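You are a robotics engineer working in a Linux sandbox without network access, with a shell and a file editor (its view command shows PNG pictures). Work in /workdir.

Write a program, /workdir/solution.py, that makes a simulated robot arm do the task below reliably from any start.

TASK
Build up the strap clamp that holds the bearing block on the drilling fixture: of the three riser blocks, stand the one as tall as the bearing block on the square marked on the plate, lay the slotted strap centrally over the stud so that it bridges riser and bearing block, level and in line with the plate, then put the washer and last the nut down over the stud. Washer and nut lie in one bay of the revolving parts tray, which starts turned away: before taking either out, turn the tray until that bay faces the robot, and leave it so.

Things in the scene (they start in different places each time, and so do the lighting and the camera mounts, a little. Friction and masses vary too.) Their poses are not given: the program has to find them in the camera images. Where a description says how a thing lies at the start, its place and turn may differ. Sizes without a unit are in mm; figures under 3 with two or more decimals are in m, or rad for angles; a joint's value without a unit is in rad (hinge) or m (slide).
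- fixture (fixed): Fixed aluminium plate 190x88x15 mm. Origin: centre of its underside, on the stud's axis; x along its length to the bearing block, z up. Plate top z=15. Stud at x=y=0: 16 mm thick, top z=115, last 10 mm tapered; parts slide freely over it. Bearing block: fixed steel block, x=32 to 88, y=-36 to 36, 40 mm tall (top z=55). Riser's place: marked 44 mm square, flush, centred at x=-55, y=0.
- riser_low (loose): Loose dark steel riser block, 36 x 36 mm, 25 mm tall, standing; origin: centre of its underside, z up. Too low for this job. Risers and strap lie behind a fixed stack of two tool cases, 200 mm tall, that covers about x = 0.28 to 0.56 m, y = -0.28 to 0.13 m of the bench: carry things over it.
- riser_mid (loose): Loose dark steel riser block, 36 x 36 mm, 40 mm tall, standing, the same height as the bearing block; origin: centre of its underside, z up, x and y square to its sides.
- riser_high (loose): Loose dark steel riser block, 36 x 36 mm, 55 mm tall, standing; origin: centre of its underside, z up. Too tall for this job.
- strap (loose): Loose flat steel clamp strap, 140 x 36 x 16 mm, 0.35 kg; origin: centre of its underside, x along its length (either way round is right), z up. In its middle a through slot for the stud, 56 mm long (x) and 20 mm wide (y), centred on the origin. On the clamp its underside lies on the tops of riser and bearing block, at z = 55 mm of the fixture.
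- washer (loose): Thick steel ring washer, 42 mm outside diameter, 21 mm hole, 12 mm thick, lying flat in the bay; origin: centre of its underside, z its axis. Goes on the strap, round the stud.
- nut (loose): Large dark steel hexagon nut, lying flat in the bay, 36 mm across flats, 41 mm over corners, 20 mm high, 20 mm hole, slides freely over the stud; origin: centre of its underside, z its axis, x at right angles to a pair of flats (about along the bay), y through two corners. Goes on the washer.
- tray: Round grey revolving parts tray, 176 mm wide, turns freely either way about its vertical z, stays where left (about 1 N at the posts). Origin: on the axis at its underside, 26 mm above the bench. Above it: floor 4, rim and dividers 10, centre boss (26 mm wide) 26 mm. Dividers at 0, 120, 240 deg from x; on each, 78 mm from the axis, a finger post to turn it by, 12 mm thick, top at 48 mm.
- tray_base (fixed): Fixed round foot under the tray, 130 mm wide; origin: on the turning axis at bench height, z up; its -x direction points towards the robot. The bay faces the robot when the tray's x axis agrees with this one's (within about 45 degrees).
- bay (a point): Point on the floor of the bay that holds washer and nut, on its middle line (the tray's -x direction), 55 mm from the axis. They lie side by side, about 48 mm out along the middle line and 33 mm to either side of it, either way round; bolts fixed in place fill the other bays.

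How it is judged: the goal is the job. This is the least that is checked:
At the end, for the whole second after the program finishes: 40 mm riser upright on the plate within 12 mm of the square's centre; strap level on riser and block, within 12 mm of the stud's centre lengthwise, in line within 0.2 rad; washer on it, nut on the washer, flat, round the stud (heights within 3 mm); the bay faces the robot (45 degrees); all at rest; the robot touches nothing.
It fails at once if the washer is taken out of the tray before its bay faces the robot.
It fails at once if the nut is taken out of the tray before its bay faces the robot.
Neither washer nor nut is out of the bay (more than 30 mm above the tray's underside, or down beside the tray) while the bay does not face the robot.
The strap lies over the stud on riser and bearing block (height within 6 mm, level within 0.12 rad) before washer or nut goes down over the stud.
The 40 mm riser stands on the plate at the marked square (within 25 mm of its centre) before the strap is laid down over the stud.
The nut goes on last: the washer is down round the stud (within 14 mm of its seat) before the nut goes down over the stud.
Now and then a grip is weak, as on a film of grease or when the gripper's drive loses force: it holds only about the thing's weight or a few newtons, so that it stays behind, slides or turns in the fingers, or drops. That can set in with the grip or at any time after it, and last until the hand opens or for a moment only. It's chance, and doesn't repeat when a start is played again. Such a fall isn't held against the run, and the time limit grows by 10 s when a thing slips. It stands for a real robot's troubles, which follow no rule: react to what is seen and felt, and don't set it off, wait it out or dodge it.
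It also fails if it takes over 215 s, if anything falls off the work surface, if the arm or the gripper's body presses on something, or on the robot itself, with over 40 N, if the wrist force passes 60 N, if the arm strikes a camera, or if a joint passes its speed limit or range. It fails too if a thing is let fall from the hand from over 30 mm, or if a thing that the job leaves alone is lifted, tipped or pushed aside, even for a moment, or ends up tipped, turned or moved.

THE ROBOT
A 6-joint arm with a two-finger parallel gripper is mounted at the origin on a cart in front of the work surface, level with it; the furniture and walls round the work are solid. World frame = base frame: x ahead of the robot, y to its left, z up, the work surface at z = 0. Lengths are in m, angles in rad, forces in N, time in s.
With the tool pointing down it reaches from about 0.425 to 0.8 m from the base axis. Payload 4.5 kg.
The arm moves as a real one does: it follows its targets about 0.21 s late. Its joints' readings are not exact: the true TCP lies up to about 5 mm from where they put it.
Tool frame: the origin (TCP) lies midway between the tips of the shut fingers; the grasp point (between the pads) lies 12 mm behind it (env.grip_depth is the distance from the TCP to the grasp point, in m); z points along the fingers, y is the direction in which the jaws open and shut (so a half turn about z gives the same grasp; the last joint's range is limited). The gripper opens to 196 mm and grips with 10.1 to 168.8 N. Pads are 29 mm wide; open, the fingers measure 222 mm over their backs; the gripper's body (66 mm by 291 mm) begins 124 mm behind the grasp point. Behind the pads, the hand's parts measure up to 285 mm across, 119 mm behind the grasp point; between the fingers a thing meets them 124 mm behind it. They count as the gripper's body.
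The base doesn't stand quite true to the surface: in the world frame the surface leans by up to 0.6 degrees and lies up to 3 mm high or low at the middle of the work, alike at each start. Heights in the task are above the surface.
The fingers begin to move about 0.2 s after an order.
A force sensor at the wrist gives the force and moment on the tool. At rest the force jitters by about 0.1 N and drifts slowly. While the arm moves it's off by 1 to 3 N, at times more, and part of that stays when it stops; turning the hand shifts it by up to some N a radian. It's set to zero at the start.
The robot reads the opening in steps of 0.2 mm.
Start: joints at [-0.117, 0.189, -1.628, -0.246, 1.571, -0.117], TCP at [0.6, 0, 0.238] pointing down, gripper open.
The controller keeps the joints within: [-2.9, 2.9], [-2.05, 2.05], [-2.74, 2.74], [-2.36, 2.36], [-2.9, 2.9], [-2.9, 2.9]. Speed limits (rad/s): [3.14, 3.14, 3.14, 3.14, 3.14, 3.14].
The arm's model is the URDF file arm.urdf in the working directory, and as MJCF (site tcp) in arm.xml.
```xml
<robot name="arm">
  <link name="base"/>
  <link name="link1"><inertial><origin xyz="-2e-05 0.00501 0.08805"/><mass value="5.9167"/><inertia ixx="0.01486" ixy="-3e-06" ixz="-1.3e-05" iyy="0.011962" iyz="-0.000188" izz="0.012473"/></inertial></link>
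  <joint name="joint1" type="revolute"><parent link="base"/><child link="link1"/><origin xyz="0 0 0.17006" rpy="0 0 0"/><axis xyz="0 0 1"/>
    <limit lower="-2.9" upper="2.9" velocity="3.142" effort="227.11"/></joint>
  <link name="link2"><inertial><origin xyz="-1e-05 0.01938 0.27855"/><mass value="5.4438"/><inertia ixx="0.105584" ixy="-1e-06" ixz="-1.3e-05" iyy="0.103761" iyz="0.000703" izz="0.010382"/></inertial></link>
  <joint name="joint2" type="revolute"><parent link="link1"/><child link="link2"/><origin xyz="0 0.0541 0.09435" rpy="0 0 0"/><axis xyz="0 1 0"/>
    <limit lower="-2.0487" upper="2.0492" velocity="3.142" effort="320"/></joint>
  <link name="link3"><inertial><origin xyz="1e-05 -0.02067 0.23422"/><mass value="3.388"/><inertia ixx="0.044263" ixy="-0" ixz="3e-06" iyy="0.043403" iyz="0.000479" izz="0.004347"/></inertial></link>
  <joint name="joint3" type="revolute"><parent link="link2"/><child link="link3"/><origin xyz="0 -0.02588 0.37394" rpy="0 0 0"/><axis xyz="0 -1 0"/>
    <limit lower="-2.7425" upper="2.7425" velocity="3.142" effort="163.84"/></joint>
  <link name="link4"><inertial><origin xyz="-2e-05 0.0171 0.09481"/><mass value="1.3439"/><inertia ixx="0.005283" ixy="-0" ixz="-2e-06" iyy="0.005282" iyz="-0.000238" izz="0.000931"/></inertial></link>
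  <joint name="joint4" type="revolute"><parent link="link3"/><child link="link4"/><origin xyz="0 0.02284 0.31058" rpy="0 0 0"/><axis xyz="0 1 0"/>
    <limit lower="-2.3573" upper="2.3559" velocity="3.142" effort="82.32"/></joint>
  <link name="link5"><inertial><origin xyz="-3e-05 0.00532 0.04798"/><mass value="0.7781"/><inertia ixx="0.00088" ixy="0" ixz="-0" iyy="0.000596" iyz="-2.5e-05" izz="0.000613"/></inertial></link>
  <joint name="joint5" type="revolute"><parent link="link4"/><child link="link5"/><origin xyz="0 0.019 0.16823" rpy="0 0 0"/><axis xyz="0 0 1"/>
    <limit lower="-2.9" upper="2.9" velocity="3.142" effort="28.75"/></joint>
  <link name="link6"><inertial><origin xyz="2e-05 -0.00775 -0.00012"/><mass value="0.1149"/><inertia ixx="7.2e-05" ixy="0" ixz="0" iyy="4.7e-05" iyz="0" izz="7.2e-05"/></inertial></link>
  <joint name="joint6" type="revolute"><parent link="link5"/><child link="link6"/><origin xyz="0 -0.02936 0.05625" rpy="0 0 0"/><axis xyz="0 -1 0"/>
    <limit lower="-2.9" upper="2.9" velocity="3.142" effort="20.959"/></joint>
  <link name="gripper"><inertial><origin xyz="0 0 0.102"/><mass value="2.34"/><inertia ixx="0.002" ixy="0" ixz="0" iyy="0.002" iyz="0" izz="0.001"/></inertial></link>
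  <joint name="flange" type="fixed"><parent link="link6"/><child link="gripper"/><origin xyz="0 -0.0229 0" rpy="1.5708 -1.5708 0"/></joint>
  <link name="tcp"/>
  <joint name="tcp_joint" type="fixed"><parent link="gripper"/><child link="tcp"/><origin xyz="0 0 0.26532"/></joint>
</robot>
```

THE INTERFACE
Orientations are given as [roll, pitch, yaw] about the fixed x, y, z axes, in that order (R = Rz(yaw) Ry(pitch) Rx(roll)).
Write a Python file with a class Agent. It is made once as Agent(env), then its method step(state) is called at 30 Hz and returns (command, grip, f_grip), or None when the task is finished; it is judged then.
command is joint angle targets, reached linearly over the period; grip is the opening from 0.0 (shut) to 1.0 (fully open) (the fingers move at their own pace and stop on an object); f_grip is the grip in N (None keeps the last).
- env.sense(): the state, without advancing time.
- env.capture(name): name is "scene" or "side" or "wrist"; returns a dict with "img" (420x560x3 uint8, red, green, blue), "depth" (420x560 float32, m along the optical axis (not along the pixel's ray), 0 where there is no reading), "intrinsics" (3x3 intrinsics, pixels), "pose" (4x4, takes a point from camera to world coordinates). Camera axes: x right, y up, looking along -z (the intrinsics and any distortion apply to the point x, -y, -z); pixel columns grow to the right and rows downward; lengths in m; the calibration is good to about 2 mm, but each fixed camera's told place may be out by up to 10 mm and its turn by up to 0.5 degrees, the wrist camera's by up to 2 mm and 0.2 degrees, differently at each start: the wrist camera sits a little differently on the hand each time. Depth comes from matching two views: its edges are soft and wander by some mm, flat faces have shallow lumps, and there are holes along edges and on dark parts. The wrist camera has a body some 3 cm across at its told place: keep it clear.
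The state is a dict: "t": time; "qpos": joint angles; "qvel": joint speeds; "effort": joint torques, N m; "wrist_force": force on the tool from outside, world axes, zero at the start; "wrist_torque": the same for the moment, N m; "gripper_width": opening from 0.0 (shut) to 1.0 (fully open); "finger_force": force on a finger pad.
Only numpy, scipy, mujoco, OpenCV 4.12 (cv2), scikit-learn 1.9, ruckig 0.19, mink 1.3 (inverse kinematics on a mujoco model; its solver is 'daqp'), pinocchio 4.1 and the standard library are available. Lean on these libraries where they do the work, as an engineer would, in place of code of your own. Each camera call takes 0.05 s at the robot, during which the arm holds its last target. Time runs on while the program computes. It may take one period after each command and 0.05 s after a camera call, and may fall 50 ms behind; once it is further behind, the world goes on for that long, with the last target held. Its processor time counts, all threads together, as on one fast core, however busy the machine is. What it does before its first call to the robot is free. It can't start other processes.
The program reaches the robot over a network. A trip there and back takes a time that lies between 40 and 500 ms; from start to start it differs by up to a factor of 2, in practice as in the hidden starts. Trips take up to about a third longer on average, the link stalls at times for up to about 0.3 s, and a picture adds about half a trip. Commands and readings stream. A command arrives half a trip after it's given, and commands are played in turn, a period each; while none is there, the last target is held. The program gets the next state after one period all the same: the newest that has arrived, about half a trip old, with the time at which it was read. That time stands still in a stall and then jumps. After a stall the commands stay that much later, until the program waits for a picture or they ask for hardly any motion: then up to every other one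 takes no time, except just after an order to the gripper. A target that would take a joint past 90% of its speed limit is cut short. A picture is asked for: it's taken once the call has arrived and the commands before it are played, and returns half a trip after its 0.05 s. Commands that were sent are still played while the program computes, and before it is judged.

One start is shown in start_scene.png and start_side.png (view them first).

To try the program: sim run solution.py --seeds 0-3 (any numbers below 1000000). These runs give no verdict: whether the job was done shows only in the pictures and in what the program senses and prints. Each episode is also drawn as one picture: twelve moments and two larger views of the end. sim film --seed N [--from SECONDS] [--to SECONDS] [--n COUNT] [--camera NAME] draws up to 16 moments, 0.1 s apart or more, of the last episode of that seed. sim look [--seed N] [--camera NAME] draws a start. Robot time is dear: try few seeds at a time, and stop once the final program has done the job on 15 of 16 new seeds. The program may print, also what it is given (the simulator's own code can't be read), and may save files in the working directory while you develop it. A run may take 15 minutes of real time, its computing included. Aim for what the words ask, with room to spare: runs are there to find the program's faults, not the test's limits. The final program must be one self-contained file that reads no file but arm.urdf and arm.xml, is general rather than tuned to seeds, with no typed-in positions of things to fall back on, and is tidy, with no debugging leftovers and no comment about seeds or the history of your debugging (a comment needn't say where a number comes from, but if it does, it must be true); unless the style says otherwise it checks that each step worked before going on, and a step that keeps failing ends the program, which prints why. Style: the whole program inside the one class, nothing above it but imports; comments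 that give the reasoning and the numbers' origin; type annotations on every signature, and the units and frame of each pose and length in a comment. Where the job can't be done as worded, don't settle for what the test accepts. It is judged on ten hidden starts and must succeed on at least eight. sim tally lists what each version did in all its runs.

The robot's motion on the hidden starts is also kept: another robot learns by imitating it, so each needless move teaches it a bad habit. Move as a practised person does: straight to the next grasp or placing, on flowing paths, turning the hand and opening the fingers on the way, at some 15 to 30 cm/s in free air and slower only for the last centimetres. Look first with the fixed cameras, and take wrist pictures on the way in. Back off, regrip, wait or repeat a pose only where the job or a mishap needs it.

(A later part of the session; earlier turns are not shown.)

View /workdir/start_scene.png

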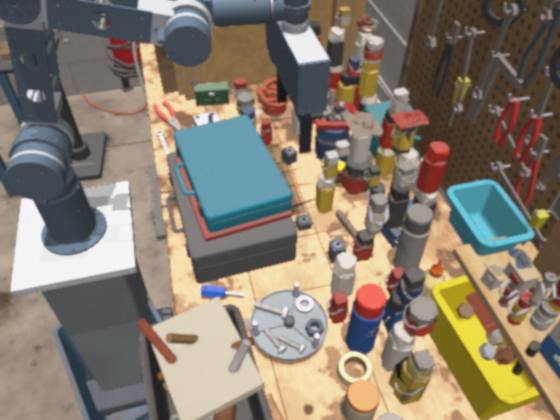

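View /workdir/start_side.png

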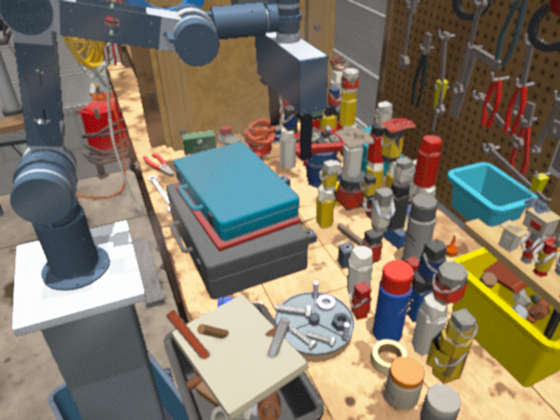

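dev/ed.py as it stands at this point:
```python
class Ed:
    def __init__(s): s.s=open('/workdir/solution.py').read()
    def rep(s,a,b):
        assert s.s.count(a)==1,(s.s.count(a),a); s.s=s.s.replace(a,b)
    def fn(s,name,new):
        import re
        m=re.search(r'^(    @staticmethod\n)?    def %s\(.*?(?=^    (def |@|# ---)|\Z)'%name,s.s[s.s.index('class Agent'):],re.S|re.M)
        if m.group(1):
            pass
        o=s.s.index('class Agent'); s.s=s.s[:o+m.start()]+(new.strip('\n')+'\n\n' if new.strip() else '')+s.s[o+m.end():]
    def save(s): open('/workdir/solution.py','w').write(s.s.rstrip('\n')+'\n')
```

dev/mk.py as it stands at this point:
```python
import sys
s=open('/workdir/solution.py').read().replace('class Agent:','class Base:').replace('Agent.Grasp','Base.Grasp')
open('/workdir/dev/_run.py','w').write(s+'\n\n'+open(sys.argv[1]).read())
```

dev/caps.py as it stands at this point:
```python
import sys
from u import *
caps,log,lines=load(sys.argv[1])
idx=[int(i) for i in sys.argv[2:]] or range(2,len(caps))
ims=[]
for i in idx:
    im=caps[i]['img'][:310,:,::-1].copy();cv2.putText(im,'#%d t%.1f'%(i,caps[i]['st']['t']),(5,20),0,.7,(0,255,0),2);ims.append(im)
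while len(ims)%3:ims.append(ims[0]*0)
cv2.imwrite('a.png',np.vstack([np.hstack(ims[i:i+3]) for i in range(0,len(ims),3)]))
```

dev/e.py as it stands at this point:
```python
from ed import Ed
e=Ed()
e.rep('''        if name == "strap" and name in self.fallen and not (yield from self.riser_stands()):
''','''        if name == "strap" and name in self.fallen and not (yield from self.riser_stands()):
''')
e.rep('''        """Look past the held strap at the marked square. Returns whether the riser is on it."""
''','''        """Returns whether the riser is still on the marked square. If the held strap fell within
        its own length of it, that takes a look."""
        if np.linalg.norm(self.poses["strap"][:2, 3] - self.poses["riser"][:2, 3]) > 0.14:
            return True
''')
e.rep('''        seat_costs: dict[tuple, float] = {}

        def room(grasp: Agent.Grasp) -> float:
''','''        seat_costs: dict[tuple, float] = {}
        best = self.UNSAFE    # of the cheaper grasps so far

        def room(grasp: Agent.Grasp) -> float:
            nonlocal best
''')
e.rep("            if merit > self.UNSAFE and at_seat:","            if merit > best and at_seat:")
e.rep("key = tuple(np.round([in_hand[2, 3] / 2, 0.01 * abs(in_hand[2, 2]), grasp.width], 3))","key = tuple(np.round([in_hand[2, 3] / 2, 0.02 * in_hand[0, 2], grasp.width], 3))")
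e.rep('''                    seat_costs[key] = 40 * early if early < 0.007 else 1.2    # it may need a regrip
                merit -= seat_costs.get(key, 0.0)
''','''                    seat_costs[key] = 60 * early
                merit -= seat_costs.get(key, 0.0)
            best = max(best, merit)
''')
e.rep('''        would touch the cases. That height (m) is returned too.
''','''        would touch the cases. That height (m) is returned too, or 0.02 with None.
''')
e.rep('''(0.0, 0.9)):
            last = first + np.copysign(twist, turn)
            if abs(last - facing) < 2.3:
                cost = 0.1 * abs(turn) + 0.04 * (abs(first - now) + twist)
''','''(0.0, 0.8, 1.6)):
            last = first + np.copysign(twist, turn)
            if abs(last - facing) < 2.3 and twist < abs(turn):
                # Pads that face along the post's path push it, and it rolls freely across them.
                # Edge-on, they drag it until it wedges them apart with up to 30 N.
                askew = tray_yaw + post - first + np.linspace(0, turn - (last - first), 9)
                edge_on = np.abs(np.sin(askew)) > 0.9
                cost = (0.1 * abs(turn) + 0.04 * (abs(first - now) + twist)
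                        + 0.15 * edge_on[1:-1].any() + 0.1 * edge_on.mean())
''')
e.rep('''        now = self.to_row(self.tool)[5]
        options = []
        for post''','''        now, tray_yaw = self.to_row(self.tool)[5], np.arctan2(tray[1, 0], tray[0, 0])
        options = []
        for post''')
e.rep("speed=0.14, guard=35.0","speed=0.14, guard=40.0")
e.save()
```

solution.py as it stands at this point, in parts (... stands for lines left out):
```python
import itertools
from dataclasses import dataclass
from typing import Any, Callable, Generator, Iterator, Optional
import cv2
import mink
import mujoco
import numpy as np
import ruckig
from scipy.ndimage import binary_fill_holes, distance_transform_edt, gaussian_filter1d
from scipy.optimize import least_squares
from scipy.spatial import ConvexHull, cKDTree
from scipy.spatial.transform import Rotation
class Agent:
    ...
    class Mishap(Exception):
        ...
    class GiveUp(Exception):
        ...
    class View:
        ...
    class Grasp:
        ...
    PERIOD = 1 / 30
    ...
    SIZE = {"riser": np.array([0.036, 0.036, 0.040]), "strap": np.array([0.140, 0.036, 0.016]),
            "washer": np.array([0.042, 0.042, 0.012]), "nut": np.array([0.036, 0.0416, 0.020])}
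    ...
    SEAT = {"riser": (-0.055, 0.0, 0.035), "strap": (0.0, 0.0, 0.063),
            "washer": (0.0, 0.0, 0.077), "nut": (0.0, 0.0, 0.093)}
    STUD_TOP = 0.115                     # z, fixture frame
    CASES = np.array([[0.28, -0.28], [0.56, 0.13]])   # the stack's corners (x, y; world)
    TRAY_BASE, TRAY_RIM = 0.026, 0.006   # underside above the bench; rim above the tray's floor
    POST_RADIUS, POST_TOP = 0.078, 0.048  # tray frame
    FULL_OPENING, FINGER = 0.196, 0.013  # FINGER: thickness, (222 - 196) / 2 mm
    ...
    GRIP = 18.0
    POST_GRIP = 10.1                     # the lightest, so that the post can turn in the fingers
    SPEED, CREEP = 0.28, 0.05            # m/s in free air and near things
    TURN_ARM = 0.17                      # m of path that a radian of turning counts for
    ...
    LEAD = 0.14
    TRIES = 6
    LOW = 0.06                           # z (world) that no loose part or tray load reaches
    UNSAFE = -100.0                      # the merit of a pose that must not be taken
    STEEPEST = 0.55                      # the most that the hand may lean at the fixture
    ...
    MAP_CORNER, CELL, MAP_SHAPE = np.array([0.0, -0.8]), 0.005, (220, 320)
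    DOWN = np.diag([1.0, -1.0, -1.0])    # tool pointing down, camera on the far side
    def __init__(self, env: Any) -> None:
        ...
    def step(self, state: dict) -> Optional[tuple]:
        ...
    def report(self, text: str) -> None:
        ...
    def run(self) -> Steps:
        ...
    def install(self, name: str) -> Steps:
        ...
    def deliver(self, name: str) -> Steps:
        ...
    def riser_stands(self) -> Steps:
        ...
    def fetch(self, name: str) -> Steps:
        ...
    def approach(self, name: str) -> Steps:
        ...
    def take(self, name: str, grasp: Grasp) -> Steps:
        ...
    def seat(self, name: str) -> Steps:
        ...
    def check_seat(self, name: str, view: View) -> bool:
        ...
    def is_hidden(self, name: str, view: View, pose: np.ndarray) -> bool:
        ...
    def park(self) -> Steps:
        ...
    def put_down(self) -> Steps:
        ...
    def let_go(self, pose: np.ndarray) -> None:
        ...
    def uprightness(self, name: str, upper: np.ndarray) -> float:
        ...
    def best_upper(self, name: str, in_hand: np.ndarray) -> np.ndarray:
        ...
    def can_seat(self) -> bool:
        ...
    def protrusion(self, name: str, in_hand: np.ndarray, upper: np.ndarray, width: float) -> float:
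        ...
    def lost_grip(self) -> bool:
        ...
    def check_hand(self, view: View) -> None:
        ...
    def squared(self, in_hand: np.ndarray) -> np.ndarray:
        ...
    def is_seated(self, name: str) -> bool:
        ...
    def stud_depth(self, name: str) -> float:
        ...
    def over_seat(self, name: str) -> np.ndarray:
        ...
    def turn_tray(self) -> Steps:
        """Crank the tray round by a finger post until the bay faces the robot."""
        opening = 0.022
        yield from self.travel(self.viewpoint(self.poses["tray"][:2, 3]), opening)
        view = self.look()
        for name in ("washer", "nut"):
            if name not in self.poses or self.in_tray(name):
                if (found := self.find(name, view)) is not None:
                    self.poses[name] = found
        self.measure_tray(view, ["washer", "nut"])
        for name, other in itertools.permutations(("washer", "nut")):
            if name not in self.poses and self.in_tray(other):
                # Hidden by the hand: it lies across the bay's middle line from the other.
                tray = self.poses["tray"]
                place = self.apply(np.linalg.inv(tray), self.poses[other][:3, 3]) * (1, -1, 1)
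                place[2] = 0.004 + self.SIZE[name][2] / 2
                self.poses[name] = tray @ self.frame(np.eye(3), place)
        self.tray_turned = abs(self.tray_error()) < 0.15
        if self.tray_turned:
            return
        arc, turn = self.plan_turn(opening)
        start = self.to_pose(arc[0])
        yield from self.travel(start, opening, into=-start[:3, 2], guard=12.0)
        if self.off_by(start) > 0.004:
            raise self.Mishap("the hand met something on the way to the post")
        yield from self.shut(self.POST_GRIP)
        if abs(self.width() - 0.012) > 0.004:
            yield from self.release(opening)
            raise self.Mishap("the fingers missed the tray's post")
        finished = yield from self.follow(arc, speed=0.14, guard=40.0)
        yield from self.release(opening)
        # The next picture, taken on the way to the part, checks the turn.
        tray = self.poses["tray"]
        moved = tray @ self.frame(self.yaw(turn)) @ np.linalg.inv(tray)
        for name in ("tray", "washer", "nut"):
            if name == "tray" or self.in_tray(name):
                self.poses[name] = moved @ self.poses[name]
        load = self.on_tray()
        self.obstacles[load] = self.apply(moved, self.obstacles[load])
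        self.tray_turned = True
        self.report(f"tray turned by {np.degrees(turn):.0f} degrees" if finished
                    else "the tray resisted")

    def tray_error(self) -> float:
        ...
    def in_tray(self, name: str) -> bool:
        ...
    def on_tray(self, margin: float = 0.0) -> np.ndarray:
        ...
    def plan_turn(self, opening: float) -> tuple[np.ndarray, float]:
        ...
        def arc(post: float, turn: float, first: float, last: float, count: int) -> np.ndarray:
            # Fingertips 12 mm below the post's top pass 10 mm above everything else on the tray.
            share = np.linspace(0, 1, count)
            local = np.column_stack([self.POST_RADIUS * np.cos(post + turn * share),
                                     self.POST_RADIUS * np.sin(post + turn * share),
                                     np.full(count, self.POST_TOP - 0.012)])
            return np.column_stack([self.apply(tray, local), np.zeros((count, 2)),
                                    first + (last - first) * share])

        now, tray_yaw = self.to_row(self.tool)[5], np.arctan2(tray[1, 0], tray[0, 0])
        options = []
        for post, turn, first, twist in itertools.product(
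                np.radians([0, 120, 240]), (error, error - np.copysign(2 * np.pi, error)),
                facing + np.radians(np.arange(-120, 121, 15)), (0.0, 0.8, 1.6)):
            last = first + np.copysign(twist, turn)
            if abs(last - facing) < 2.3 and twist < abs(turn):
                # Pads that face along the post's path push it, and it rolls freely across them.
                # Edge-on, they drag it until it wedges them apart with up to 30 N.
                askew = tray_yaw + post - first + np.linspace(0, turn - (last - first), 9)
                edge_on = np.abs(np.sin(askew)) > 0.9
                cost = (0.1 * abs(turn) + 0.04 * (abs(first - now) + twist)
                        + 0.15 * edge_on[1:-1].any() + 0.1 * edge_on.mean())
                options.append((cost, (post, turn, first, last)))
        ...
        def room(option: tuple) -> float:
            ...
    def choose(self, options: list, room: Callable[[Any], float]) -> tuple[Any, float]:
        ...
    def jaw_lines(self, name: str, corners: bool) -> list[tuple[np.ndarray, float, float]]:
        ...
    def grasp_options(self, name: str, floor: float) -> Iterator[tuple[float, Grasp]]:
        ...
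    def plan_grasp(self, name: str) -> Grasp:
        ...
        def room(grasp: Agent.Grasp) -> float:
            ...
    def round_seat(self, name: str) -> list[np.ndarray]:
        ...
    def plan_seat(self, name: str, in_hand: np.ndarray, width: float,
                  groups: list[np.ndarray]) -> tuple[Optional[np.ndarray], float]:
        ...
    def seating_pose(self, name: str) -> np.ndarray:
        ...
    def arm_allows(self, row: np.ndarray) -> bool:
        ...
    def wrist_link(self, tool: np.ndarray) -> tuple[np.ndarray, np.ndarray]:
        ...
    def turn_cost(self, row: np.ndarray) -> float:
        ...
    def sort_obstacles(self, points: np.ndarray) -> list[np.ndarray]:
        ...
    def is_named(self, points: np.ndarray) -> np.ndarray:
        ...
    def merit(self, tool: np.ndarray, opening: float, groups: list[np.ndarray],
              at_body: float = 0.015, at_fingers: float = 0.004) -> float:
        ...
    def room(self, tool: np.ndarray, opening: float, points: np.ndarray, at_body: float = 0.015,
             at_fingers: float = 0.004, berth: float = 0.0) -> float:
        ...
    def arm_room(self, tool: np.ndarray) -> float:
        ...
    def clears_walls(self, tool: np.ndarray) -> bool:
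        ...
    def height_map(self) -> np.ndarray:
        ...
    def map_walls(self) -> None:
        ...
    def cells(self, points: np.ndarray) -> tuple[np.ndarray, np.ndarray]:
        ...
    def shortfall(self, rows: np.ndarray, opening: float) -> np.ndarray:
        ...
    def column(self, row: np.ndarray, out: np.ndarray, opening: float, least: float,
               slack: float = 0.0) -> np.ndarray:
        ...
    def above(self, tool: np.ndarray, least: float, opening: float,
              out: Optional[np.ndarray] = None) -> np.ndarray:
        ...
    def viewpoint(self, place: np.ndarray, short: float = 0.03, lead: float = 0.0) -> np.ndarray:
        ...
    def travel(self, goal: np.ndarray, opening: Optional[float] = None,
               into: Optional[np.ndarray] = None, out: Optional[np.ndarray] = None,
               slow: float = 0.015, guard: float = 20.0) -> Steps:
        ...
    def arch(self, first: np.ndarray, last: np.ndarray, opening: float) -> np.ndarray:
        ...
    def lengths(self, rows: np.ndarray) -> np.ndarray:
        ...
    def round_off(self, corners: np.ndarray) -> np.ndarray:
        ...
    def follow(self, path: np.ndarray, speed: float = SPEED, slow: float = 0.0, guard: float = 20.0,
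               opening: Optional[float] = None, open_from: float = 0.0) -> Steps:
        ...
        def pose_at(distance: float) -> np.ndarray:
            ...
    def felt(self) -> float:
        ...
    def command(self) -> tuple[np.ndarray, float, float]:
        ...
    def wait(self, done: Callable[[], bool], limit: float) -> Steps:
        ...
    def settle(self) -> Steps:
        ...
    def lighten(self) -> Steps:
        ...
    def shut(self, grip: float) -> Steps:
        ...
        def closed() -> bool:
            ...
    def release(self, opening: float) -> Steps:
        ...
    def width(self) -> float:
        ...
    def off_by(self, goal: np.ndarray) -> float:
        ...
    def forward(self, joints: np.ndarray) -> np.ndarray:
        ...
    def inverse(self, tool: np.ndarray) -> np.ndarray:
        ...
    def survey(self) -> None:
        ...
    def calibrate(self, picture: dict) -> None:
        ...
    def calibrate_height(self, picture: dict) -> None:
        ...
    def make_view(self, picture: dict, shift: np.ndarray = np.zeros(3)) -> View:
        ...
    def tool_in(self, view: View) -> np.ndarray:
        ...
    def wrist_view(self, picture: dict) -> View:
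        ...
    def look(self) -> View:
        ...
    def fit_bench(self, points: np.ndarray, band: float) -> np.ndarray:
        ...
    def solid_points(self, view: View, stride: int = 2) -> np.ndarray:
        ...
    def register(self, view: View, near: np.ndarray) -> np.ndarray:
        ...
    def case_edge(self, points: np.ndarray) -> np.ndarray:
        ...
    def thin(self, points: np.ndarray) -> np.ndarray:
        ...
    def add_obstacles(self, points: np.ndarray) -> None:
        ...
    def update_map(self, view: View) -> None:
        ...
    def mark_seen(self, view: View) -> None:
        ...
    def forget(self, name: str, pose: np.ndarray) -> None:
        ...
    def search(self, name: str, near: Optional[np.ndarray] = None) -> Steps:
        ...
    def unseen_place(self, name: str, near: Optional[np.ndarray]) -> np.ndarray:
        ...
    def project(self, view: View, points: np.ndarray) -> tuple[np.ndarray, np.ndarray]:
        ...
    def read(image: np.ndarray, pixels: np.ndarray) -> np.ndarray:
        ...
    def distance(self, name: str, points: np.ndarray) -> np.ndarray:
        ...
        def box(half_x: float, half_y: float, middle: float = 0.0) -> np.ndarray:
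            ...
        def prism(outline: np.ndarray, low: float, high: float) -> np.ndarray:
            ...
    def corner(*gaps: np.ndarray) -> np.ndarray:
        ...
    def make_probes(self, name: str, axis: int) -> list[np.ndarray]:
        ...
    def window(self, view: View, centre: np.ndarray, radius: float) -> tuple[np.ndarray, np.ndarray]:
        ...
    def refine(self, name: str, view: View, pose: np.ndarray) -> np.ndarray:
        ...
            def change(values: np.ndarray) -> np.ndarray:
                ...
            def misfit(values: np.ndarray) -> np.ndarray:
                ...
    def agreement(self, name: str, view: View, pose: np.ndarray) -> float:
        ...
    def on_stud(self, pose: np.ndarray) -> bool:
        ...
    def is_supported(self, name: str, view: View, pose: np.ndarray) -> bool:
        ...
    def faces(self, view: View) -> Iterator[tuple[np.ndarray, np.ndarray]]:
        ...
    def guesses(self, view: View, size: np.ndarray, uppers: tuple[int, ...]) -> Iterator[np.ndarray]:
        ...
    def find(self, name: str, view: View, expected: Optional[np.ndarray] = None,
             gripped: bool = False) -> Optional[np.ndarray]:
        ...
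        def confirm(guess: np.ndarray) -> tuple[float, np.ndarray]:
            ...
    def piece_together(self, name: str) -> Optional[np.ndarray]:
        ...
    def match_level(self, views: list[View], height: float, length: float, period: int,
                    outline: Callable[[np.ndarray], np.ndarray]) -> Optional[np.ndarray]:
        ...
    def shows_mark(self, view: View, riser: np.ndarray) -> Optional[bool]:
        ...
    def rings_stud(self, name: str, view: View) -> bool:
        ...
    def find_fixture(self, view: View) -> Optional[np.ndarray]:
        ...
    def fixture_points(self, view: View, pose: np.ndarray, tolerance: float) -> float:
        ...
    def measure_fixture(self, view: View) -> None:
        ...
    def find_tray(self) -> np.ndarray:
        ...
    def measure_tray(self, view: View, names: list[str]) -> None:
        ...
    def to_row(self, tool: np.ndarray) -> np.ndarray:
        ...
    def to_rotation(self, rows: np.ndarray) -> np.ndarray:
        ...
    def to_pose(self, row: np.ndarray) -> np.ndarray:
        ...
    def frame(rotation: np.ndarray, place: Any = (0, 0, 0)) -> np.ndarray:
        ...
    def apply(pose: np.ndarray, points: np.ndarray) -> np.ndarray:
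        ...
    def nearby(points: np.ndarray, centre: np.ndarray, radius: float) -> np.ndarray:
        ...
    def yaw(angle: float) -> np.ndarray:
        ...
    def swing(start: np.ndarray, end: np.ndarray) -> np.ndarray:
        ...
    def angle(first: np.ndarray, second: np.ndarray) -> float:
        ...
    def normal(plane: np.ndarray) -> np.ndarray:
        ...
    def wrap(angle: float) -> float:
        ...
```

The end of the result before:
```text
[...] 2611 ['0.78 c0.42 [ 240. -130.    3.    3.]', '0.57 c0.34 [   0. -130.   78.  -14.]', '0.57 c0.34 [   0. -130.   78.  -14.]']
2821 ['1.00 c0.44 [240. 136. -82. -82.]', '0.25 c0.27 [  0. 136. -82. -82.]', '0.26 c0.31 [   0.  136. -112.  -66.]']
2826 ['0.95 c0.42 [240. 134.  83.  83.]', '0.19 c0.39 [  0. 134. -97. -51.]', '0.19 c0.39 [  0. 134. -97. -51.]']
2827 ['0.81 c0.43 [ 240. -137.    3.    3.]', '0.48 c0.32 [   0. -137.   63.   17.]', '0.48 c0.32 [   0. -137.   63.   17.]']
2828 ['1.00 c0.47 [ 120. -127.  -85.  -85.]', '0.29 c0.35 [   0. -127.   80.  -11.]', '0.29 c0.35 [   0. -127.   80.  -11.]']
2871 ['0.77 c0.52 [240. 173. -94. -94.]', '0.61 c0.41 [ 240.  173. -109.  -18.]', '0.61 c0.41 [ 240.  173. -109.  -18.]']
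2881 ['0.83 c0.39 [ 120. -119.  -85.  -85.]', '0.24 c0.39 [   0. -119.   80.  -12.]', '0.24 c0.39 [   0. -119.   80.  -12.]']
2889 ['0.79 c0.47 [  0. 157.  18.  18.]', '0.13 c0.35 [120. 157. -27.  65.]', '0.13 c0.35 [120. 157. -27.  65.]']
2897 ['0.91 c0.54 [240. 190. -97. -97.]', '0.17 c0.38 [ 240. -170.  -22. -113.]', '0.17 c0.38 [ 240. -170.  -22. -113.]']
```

```bash
cd /workdir/dev; cat > e.py <<'E'
from ed import Ed
e=Ed()
i=e.s.index('(0.0, 0.8, 1.6)):');j=e.s.index('                options.append((cost, (post')
e.s=e.s[:i]+'''(0.0, 0.9)):
            last = first + np.copysign(twist, turn)
            if abs(last - facing) < 2.3:
                cost = 0.1 * abs(turn) + 0.04 * (abs(first - now) + twist)
'''+e.s[j:]
e.rep("now, tray_yaw = self.to_row(self.tool)[5], np.arctan2(tray[1, 0], tray[0, 0])","now = self.to_row(self.tool)[5]")
e.rep('''        finished = yield from self.follow(arc''','''        # The post turns in the pads and may wedge them apart; that takes about 30 N at most.
        finished = yield from self.follow(arc''')
e.save()
E
python e.py; cd ..; python dev/mk.py dev/drop.py; sim run dev/_run.py --seeds 35-38
```

```text
seed 35: stopped at 145.07 s: the program stopped with an error, or used up its computing time (145.07 s, 5.17 s of it while the program computed)
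  peaks (forces smoothed over 0.04 s; joint_speed as a share of its limit): {'wrist_N': 30.06, 'joint_speed': 0.66}
  printed:
    Traceback (most recent call last):
      File "/workdir/dev/_run.py", line 1738, in step
        r=super().step(st)
      File "/workdir/dev/_run.py", line 1712, in step
        s.log.append((st,r,s.tool.copy(),s.held));s.dump(('log',s.log[-1]))
                                                  ~~~~~~^^^^^^^^^^^^^^^^^^^
      File "/workdir/dev/_run.py", line 1707, in dump
        def dump(s,o): pickle.dump(o,s.f);s.f.flush()
                                          ~~~~~~~~~^^
    OSError: [Errno 27] File too large
    r_223028_3050
       2.5 s  no grasp of the riser keeps well clear of the clutter: going in slowly
       7.2 s  TEST drop riser at (635.1 -152.2 217.8 y-2 t0.4)
       8.1 s  riser: it slipped from the fingers
      10.8 s  no grasp of the riser keeps well clear of the clutter: going in slowly
      12.9 s  riser cannot be seated as it is held: setting it down to regrip
      22.8 s  riser cannot be seated as it is held: setting it down to regrip
      32.6 s  riser cannot be seated as it is held: setting it down to regrip
      33.5 s  riser: it slipped from the fingers
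      37.0 s  riser cannot be seated as it is held: setting it down to regrip
      45.7 s  riser cannot be seated as it is held: setting it down to regrip
      54.3 s  riser cannot be seated as it is held: setting it down to regrip
      68.9 s  riser is in place
      74.0 s  TEST drop strap at (570.2 128.4 174.8 y1 t4.7)
      74.9 s  strap: it slipped from the fingers
      85.9 s  strap is in place
      93.6 s  tray turned by -129 degrees
      99.2 s  TEST drop washer at (444.4 -82.9 233.1 y55 t0.5)
     100.1 s  washer: it slipped from the fingers
     108.6 s  washer is in place
     116.8 s  TEST drop nut at (441.6 186.5 223.5 y146 t24.5)
     117.5 s  nut: it slipped from the fingers
     121.9 s  nut cannot be seated as it is held: setting it down to regrip
     131.5 s  nut cannot be seated as it is held: setting it down to regrip
     137.7 s  nut cannot be seated as it is held: setting it down to regrip
     143.9 s  nut cannot be seated as it is held: setting it down to regrip
    Traceback (most recent call last):
      File "/workdir/dev/_run.py", line 1710, in step
        try:r=super().step(st)
              ~~~~~~~~~~~~^^^^
      File "/workdir/dev/_run.py", line 119, in step
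        return next(self.job, None)
      File "/workdir/dev/_run.py", line 130, in run
        yield from self.install(name)
      File "/workdir/dev/_run.py", line 143, in install
        yield from self.deliver(name)
      File "/workdir/dev/_run.py", line 165, in deliver
        yield from self.park()
      File "/workdir/dev/_run.py", line 299, in park
        self.check_hand(view := self.look())
                                ~~~~~~~~~^^
      File "/workdir/dev/_run.py", line 1131, in look
        picture = self.env.capture("wrist")
      File "/workdir/dev/_run.py", line 1702, in capture
        a.caps.append(dict(c,name=n,st=a.state,held=a.held,in_hand=a.in_hand.copy(),poses={k:v.copy() for k,v in a.poses.items()},goal=a.tool.copy(),fallen=set(a.fallen)));a.dump(('cap',a.caps[-1]));return c
                                                                                                                                                                            ~~~~~~^^^^^^^^^^^^^^^^^^^^
      File "/workdir/dev/_run.py", line 1707, in dump
        def dump(s,o): pickle.dump(o,s.f);s.f.flush()
                       ~~~~~~~~~~~^^^^^^^
    OSError: [Errno 27] File too large
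    Exception ignored in: <_io.BufferedWriter name='/workdir/data/r_223028_3050.pkl'>
    OSError: [Errno 27] File too large
seed 36: ran (106.17 s, 4.44 s of it while the program computed)
  peaks (forces smoothed over 0.04 s; joint_speed as a share of its limit): {'wrist_N': 27.64, 'joint_speed': 0.55}
  printed:
    r_223028_3052
       9.0 s  TEST drop riser at (420.9 243.5 200.2 y62 t0.0)
       9.9 s  riser: it slipped from the fingers
      17.8 s  riser cannot be seated as it is held: setting it down to regrip
      29.2 s  riser cannot be seated as it is held: setting it down to regrip
      38.2 s  riser cannot be seated as it is held: setting it down to regrip
      52.0 s  riser is in place
      56.9 s  TEST drop strap at (626.3 166.1 115.3 y16 t9.9)
      57.8 s  strap: it slipped from the fingers
      71.6 s  strap is in place
      79.1 s  tray turned by -119 degrees
      85.8 s  TEST drop washer at (460.9 110.0 232.7 y-114 t0.2)
      86.7 s  washer: it slipped from the fingers
     104.6 s  giving up: the washer is nowhere to be seen
    {'riser': '(-53.9 3.6 34.6 y-179 t0.6)', 'strap': '(0.5 -0.5 62.7 y-0 t0.4)', 'nut': '(-604.8 16.2 38.9 y-160 t0.7)'}
seed 37: ran (62.87 s, 2.78 s of it while the program computed)
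  peaks (forces smoothed over 0.04 s; joint_speed as a share of its limit): {'wrist_N': 16.65, 'joint_speed': 0.68}
  printed:
    r_223028_3055
       7.8 s  TEST drop riser at (543.0 -102.7 239.7 y-25 t9.7)
       8.7 s  riser: it slipped from the fingers
      11.5 s  no grasp of the riser keeps well clear of the clutter: going in slowly
      14.2 s  riser cannot be seated as it is held: setting it down to regrip
      22.5 s  riser cannot be seated as it is held: setting it down to regrip
      30.9 s  riser cannot be seated as it is held: setting it down to regrip
      39.9 s  riser cannot be seated as it is held: setting it down to regrip
      48.7 s  riser cannot be seated as it is held: setting it down to regrip
      61.4 s  giving up: no grip was found with which the riser can be seated
seed 38: ran (7.09 s, 2.02 s of it while the program computed)
  peaks (forces smoothed over 0.04 s; joint_speed as a share of its limit): {'wrist_N': 1.84, 'joint_speed': 0.21}
  printed:
    r_223028_3056
       2.1 s  riser: there is no room for the hand
       2.8 s  riser: there is no room for the hand
       3.5 s  riser: there is no room for the hand
       4.2 s  riser: there is no room for the hand
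       4.8 s  riser: there is no room for the hand
       5.6 s  riser: there is no room for the hand
       5.6 s  giving up: the riser was not in place after 6 tries
seed 35 drawn, picture: /workdir/pics/film_49_35.png
seed 36 drawn, picture: /workdir/pics/film_49_36.png
seed 37 drawn, picture: /workdir/pics/film_49_37.png
seed 38 drawn, picture: /workdir/pics/film_49_38.png
4 run
```

```bash
cd /workdir; head -12 data/r_*3056.txt; grep -v 'move' data/r_*3055.txt; grep -v move data/r_*3050.txt | sed -n '1,60p;/drop nut/,$p'; sed -n '/drop washer/,$p' data/r_*3052.txt; cd dev; python caps.py 3055; cp a.png a1.png; python caps.py 3056 2 3 4; cp a.png a2.png
```

View /workdir/dev/a1.png

View /workdir/dev/a2.png

```text
   0.0 #2 find riser (595.4 -72.5 19.5 y58 t0.4) 0.93
   0.0 #2 find strap (645.0 92.2 7.8 y77 t0.4) 0.94
   1.8   move 1.8s to (565.7 -76.7 225.0 y8 t0.0) ok=True Fmax [1.6 2.3 1. ] w 196.0 ff 0.0
   2.1 #3 find riser (595.7 -72.2 19.4 y60 t0.4) 0.93
   2.1 ** riser: there is no room for the hand
   2.5   move 0.5s to (566.0 -76.4 225.0 y8 t0.0) ok=True Fmax [0.3 0.7 0.3] w 196.0 ff 0.0
   2.8 #4 find riser (595.2 -71.5 19.5 y59 t0.4) 0.89
   2.8 ** riser: there is no room for the hand
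   3.3   move 0.5s to (565.5 -75.8 225.0 y8 t0.0) ok=True Fmax [0.2 0.2 0.3] w 196.0 ff 0.0
   3.5 #5 find riser (595.6 -71.6 19.5 y57 t0.4) 0.93
   3.5 ** riser: there is no room for the hand
   4.0   move 0.4s to (565.9 -75.8 225.0 y8 t0.0) ok=True Fmax [0.2 0.3 0.4] w 196.0 ff 0.0
   0.0 #2 find riser (614.4 -308.1 17.3 y14 t0.3) 0.59
   0.0 #2 find strap (624.6 62.6 7.7 y89 t0.3) 0.94
   0.0 grasp (613.7 -308.3 12.8 y14 t10.0) open 48 True
   3.0 #3 find riser (614.4 -308.2 18.7 y19 t0.4) 0.83
   3.0 grasp (612.1 -301.4 15.5 y-71 t14.7) open 48 False
   7.8 ** TEST drop riser at (543.0 -102.7 239.7 y-25 t9.7)
   8.7 ** riser: it slipped from the fingers
   9.9 #4 find riser (660.0 -22.6 16.7 y-68 t89.7) 0.95
   9.9 grasp (657.7 -23.3 25.5 y16 t15.0) open 52 True
  11.5 #5 find riser (659.7 -22.5 17.2 y-67 t89.6) 1.00
  11.5 grasp (657.5 -23.2 25.9 y17 t15.0) open 52 True
  11.5 ** no grasp of the riser keeps well clear of the clutter: going in slowly
  14.2 ** riser cannot be seated as it is held: setting it down to regrip
  16.4 #6 find riser (439.6 -39.0 291.0 y12 t89.8) 1.00
  16.4 hand (0.0 0.0 9.1 y0 t90.0) -> (-0.5 0.0 8.3 y0 t90.0)
  19.5 grasp (460.5 -33.9 211.4 y45 t0.0) open 52 False
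  20.5 #7 find riser (460.2 -34.0 214.8 y-72 t89.6) 0.96
  20.5 grasp (460.2 -34.0 209.8 y49 t0.5) open 52 False
  22.5 ** riser cannot be seated as it is held: setting it down to regrip
  23.7 #8 find riser (439.8 -53.7 302.1 y28 t90.0) 1.00
  23.7 hand (0.0 0.0 -4.9 y-179 t90.0) -> (0.0 0.0 -5.1 y-179 t90.0)
  27.0 grasp (460.5 -28.6 221.7 y-90 t45.0) open 48 False
  28.9 #9 find riser (460.0 -37.3 216.2 y7 t89.9) 0.82
  28.9 grasp (460.4 -31.9 221.5 y-94 t45.1) open 48 False
  30.9 ** riser cannot be seated as it is held: setting it down to regrip
  32.3 #10 find riser (463.8 -3.6 291.8 y-95 t45.9) 0.98
  32.3 hand (0.0 0.0 7.5 y0 t45.0) -> (-0.5 0.0 7.1 y0 t45.0)
  35.7 grasp (460.5 -33.9 211.5 y-90 t0.0) open 48 False
  37.0 #11 find riser (460.1 -34.6 216.7 y-88 t0.5) 0.96
  37.0 grasp (460.3 -39.5 221.7 y-89 t45.2) open 48 False
  39.9 ** riser cannot be seated as it is held: setting it down to regrip
  41.3 #12 find riser (457.0 -3.0 293.0 y-81 t44.2) 0.75
  41.3 hand (0.0 -0.0 7.0 y-0 t45.0) -> (-0.7 -0.0 6.6 y-0 t45.0)
  44.8 grasp (460.5 -39.0 221.5 y-90 t45.0) open 48 False
  46.6 #13 find riser (463.0 -31.1 215.5 y-32 t89.7) 0.91
  46.6 grasp (463.2 -36.5 220.9 y-89 t45.3) open 48 False
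  48.7 ** riser cannot be seated as it is held: setting it down to regrip
  50.0 #14 find riser (463.7 -6.7 291.7 y-94 t43.9) 0.90
  50.0 hand (-0.0 -0.0 7.6 y-180 t45.0) -> (2.0 -0.0 7.2 y0 t44.8)
  54.1 grasp (460.5 -39.0 221.6 y-90 t45.0) open 48 False
  56.0 #15 find riser None 
  57.8 #16 find riser (462.4 -32.6 218.2 y1 t0.3) 1.00
  57.8 grasp (462.4 -32.6 211.2 y-89 t0.3) open 48 False
  59.3 #17 find riser (463.5 -31.3 216.8 y2 t0.5) 0.91
  59.3 grasp (463.4 -31.3 210.0 y-88 t0.5) open 48 False
  61.4 ** giving up: no grip was found with which the riser can be seated
   0.0 #2 find riser (676.0 -229.9 18.0 y72 t0.5) 0.90
   0.0 #2 find strap (618.0 79.8 8.3 y90 t0.5) 0.91
   0.0 grasp (668.8 -227.5 12.3 y-18 t4.7) open 48 True
   2.5 #3 find riser (676.8 -228.3 18.8 y72 t0.5) 0.84
   2.5 grasp (676.8 -228.2 11.9 y-18 t0.5) open 48 True
   2.5 ** no grasp of the riser keeps well clear of the clutter: going in slowly
   7.2 ** TEST drop riser at (635.1 -152.2 217.8 y-2 t0.4)
   8.1 ** riser: it slipped from the fingers
   8.1 grasp (589.6 -66.7 12.8 y15 t5.0) open 48 False
   9.3 #4 find riser (565.2 45.5 21.1 y72 t0.5) 0.85
   9.3 grasp (566.8 46.3 27.9 y27 t15.0) open 58 False
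  10.8 #5 find riser (564.9 42.8 20.8 y71 t0.5) 0.93
  10.8 grasp (566.6 43.5 27.5 y26 t15.2) open 58 True
  10.8 ** no grasp of the riser keeps well clear of the clutter: going in slowly
  12.9 ** riser cannot be seated as it is held: setting it down to regrip
  15.1 #6 find riser (439.3 -45.9 292.4 y71 t13.9) 0.96
  15.1 hand (-0.0 -0.0 7.0 y-46 t15.0) -> (0.1 -0.0 6.9 y-46 t15.0)
  17.9 grasp (461.9 -38.8 223.6 y75 t45.0) open 48 False
  19.5 #7 find riser (463.1 -31.9 219.0 y72 t0.7) 0.86
  19.5 grasp (464.6 -27.3 224.0 y72 t44.4) open 48 False
  22.8 ** riser cannot be seated as it is held: setting it down to regrip
  24.2 #8 find riser (452.8 -62.7 289.5 y76 t43.5) 0.79
  24.2 hand (-0.0 0.0 7.0 y0 t45.0) -> (-1.0 -0.0 9.7 y-0 t44.4)
  27.6 grasp (463.2 -28.7 222.1 y90 t45.0) open 48 False
  29.4 #9 find riser (461.9 -36.0 215.3 y-9 t89.9) 0.73
  29.4 grasp (461.9 -41.1 220.4 y90 t45.1) open 48 False
  32.6 ** riser cannot be seated as it is held: setting it down to regrip
  33.5 ** riser: it slipped from the fingers
  34.5 #10 find riser (458.6 -49.6 215.1 y-41 t89.6) 0.98
  34.5 grasp (458.3 -55.0 220.4 y87 t45.4) open 48 False
  37.0 ** riser cannot be seated as it is held: setting it down to regrip
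  38.4 #11 find riser (460.6 -61.6 291.2 y87 t45.9) 0.98
  38.4 hand (-0.0 -0.0 7.5 y0 t45.0) -> (2.3 -0.0 7.9 y0 t45.0)
  41.7 grasp (463.2 -34.0 212.0 y90 t0.0) open 48 False
  43.0 #12 find riser (462.4 -32.4 217.0 y92 t0.6) 0.93
  43.0 grasp (462.6 -37.4 221.9 y92 t45.4) open 48 False
  45.7 ** riser cannot be seated as it is held: setting it down to regrip
  47.0 #13 find riser (460.7 -61.7 292.2 y84 t43.5) 0.98
  47.0 hand (0.0 0.0 7.0 y-0 t45.0) -> (0.9 0.0 6.7 y-0 t45.0)
  50.4 grasp (463.2 -39.0 222.0 y90 t45.0) open 48 False
  52.2 #14 find riser (463.5 -30.5 217.3 y124 t89.5) 0.89
  52.2 grasp (463.4 -35.8 222.5 y89 t45.5) open 48 False
  54.3 ** riser cannot be seated as it is held: setting it down to regrip
  55.7 #15 find riser (461.1 -64.0 291.2 y-94 t45.2) 1.00
  55.7 hand (0.0 0.0 7.5 y-180 t45.0) -> (-0.3 0.0 7.7 y-180 t45.0)
  59.0 grasp (463.2 -34.0 212.0 y90 t0.0) open 48 False
  60.3 #16 find riser (462.2 -33.0 217.2 y-90 t0.6) 0.93
  60.3 grasp (462.2 -33.0 210.3 y90 t0.6) open 48 False
  64.3 #17 find riser (363.7 250.3 204.5 y-97 t0.4) 1.00
  64.3 hand (0.0 -0.0 -6.9 y-180 t0.0) -> (-0.6 0.0 -3.2 y-180 t0.0)
  68.9 fixture (445.5 277.8 1.3 y97 t0.4)
  68.9 #18 find riser (453.4 223.2 35.9 y-82 t0.5) 0.96
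  68.9 ** riser is in place
  68.9 grasp (618.4 79.8 4.5 y-0 t4.8) open 152 False
  71.2 #19 find strap (618.4 78.0 8.3 y89 t0.4) 0.98
  71.2 grasp (618.7 78.1 4.5 y-1 t4.7) open 152 False
  74.0 ** TEST drop strap at (570.2 128.4 174.8 y1 t4.7)
  74.9 ** strap: it slipped from the fingers
  74.9 grasp (517.0 162.2 5.8 y94 t9.8) open 48 False
  76.7 #20 find strap (612.4 204.3 8.0 y128 t0.5) 0.88
 116.8 ** TEST drop nut at (441.6 186.5 223.5 y146 t24.5)
 117.5 ** nut: it slipped from the fingers
 117.5 grasp (447.2 262.6 87.3 y155 t1.1) open 48 False
 118.6 #30 find nut (347.9 238.3 19.5 y1 t89.8) 0.75
 118.6 grasp (349.8 237.2 7.1 y150 t9.7) open 32 False
 120.0 #31 find nut (348.8 239.0 18.6 y16 t89.8) 1.00
 120.0 grasp (350.6 238.0 6.3 y153 t9.7) open 32 False
 121.9 ** nut cannot be seated as it is held: setting it down to regrip
 124.5 #32 find nut (475.7 -59.8 312.4 y-78 t87.8) 1.00
 124.5 hand (-0.0 0.0 -12.5 y180 t90.0) -> (-0.6 0.0 -13.0 y180 t90.0)
 128.7 grasp (463.2 -34.0 202.0 y-0 t0.0) open 32 False
 129.5 #33 find nut (463.8 -33.2 215.3 y-46 t89.6) 1.00
 129.5 grasp (463.7 -33.1 200.3 y0 t0.6) open 32 False
 131.5 ** nut cannot be seated as it is held: setting it down to regrip
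 132.6 #34 find nut (439.3 -31.7 311.2 y36 t89.1) 0.92
 132.6 hand (0.0 0.0 -15.0 y180 t90.0) -> (-0.4 0.0 -14.9 y180 t90.0)
 135.4 grasp (463.2 -34.0 201.6 y-0 t0.0) open 32 False
 135.8 #35 find nut (463.4 -33.4 215.1 y-47 t89.6) 0.98
 135.8 grasp (463.3 -33.3 200.1 y1 t0.6) open 32 False
 137.7 ** nut cannot be seated as it is held: setting it down to regrip
 138.8 #36 find nut (439.3 -30.0 312.1 y83 t88.2) 1.00
 138.8 hand (-0.0 0.0 -15.0 y180 t90.0) -> (-0.3 0.0 -15.0 y180 t90.0)
 141.6 grasp (463.2 -34.0 201.6 y0 t0.0) open 32 False
 142.0 #37 find nut (463.1 -33.4 215.1 y-46 t89.6) 1.00
 142.0 grasp (463.0 -33.4 204.1 y-0 t0.6) open 32 False
 143.9 ** nut cannot be seated as it is held: setting it down to regrip
  85.8 ** TEST drop washer at (460.9 110.0 232.7 y-114 t0.2)
  86.7 ** washer: it slipped from the fingers
  86.7 grasp (470.6 204.5 75.2 y-95 t0.3) open 54 False
  87.5   move 0.8s to (470.2 204.1 185.2 y-95 t0.3) ok=True Fmax [1.5 2.8 2.8] w 52.7 ff 0.0
  87.8 #23 find washer None 
  89.1   move 1.2s to (537.0 348.9 200.0 y-75 t0.0) ok=True Fmax [2.4 2.1 1.5] w 54.1 ff 0.0
  89.4 #24 find washer None 
  91.2   move 1.8s to (481.4 43.7 300.0 y-73 t0.0) ok=True Fmax [2.  3.  1.4] w 54.1 ff 0.0
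  91.5 #25 find washer None 
  92.9   move 1.3s to (491.9 -148.0 300.0 y-64 t0.0) ok=True Fmax [1.4 3.7 1.1] w 54.1 ff 0.0
  93.2 #26 find washer None 
  94.7   move 1.5s to (532.6 -362.7 200.0 y-66 t0.0) ok=True Fmax [2.3 2.9 1.1] w 54.1 ff 0.0
  95.0 #27 find washer None 
  97.4   move 2.4s to (428.8 98.8 300.0 y-66 t0.0) ok=True Fmax [2.1 2.6 1.9] w 54.1 ff 0.0
  97.8 #28 find washer None 
  99.5   move 1.8s to (707.6 147.3 200.0 y-66 t0.0) ok=True Fmax [4.1 2.6 1.9] w 54.1 ff 0.0
  99.8 #29 find washer None 
 101.9   move 2.1s to (430.9 -108.5 300.0 y-62 t0.0) ok=True Fmax [3.  2.3 2. ] w 54.1 ff 0.0
 102.2 #30 find washer None 
 104.3   move 2.1s to (631.8 -315.4 200.0 y20 t0.0) ok=True Fmax [2.6 1.9 1.3] w 54.1 ff 0.0
 104.6 #31 find washer None 
 104.6 ** giving up: the washer is nowhere to be seen
```

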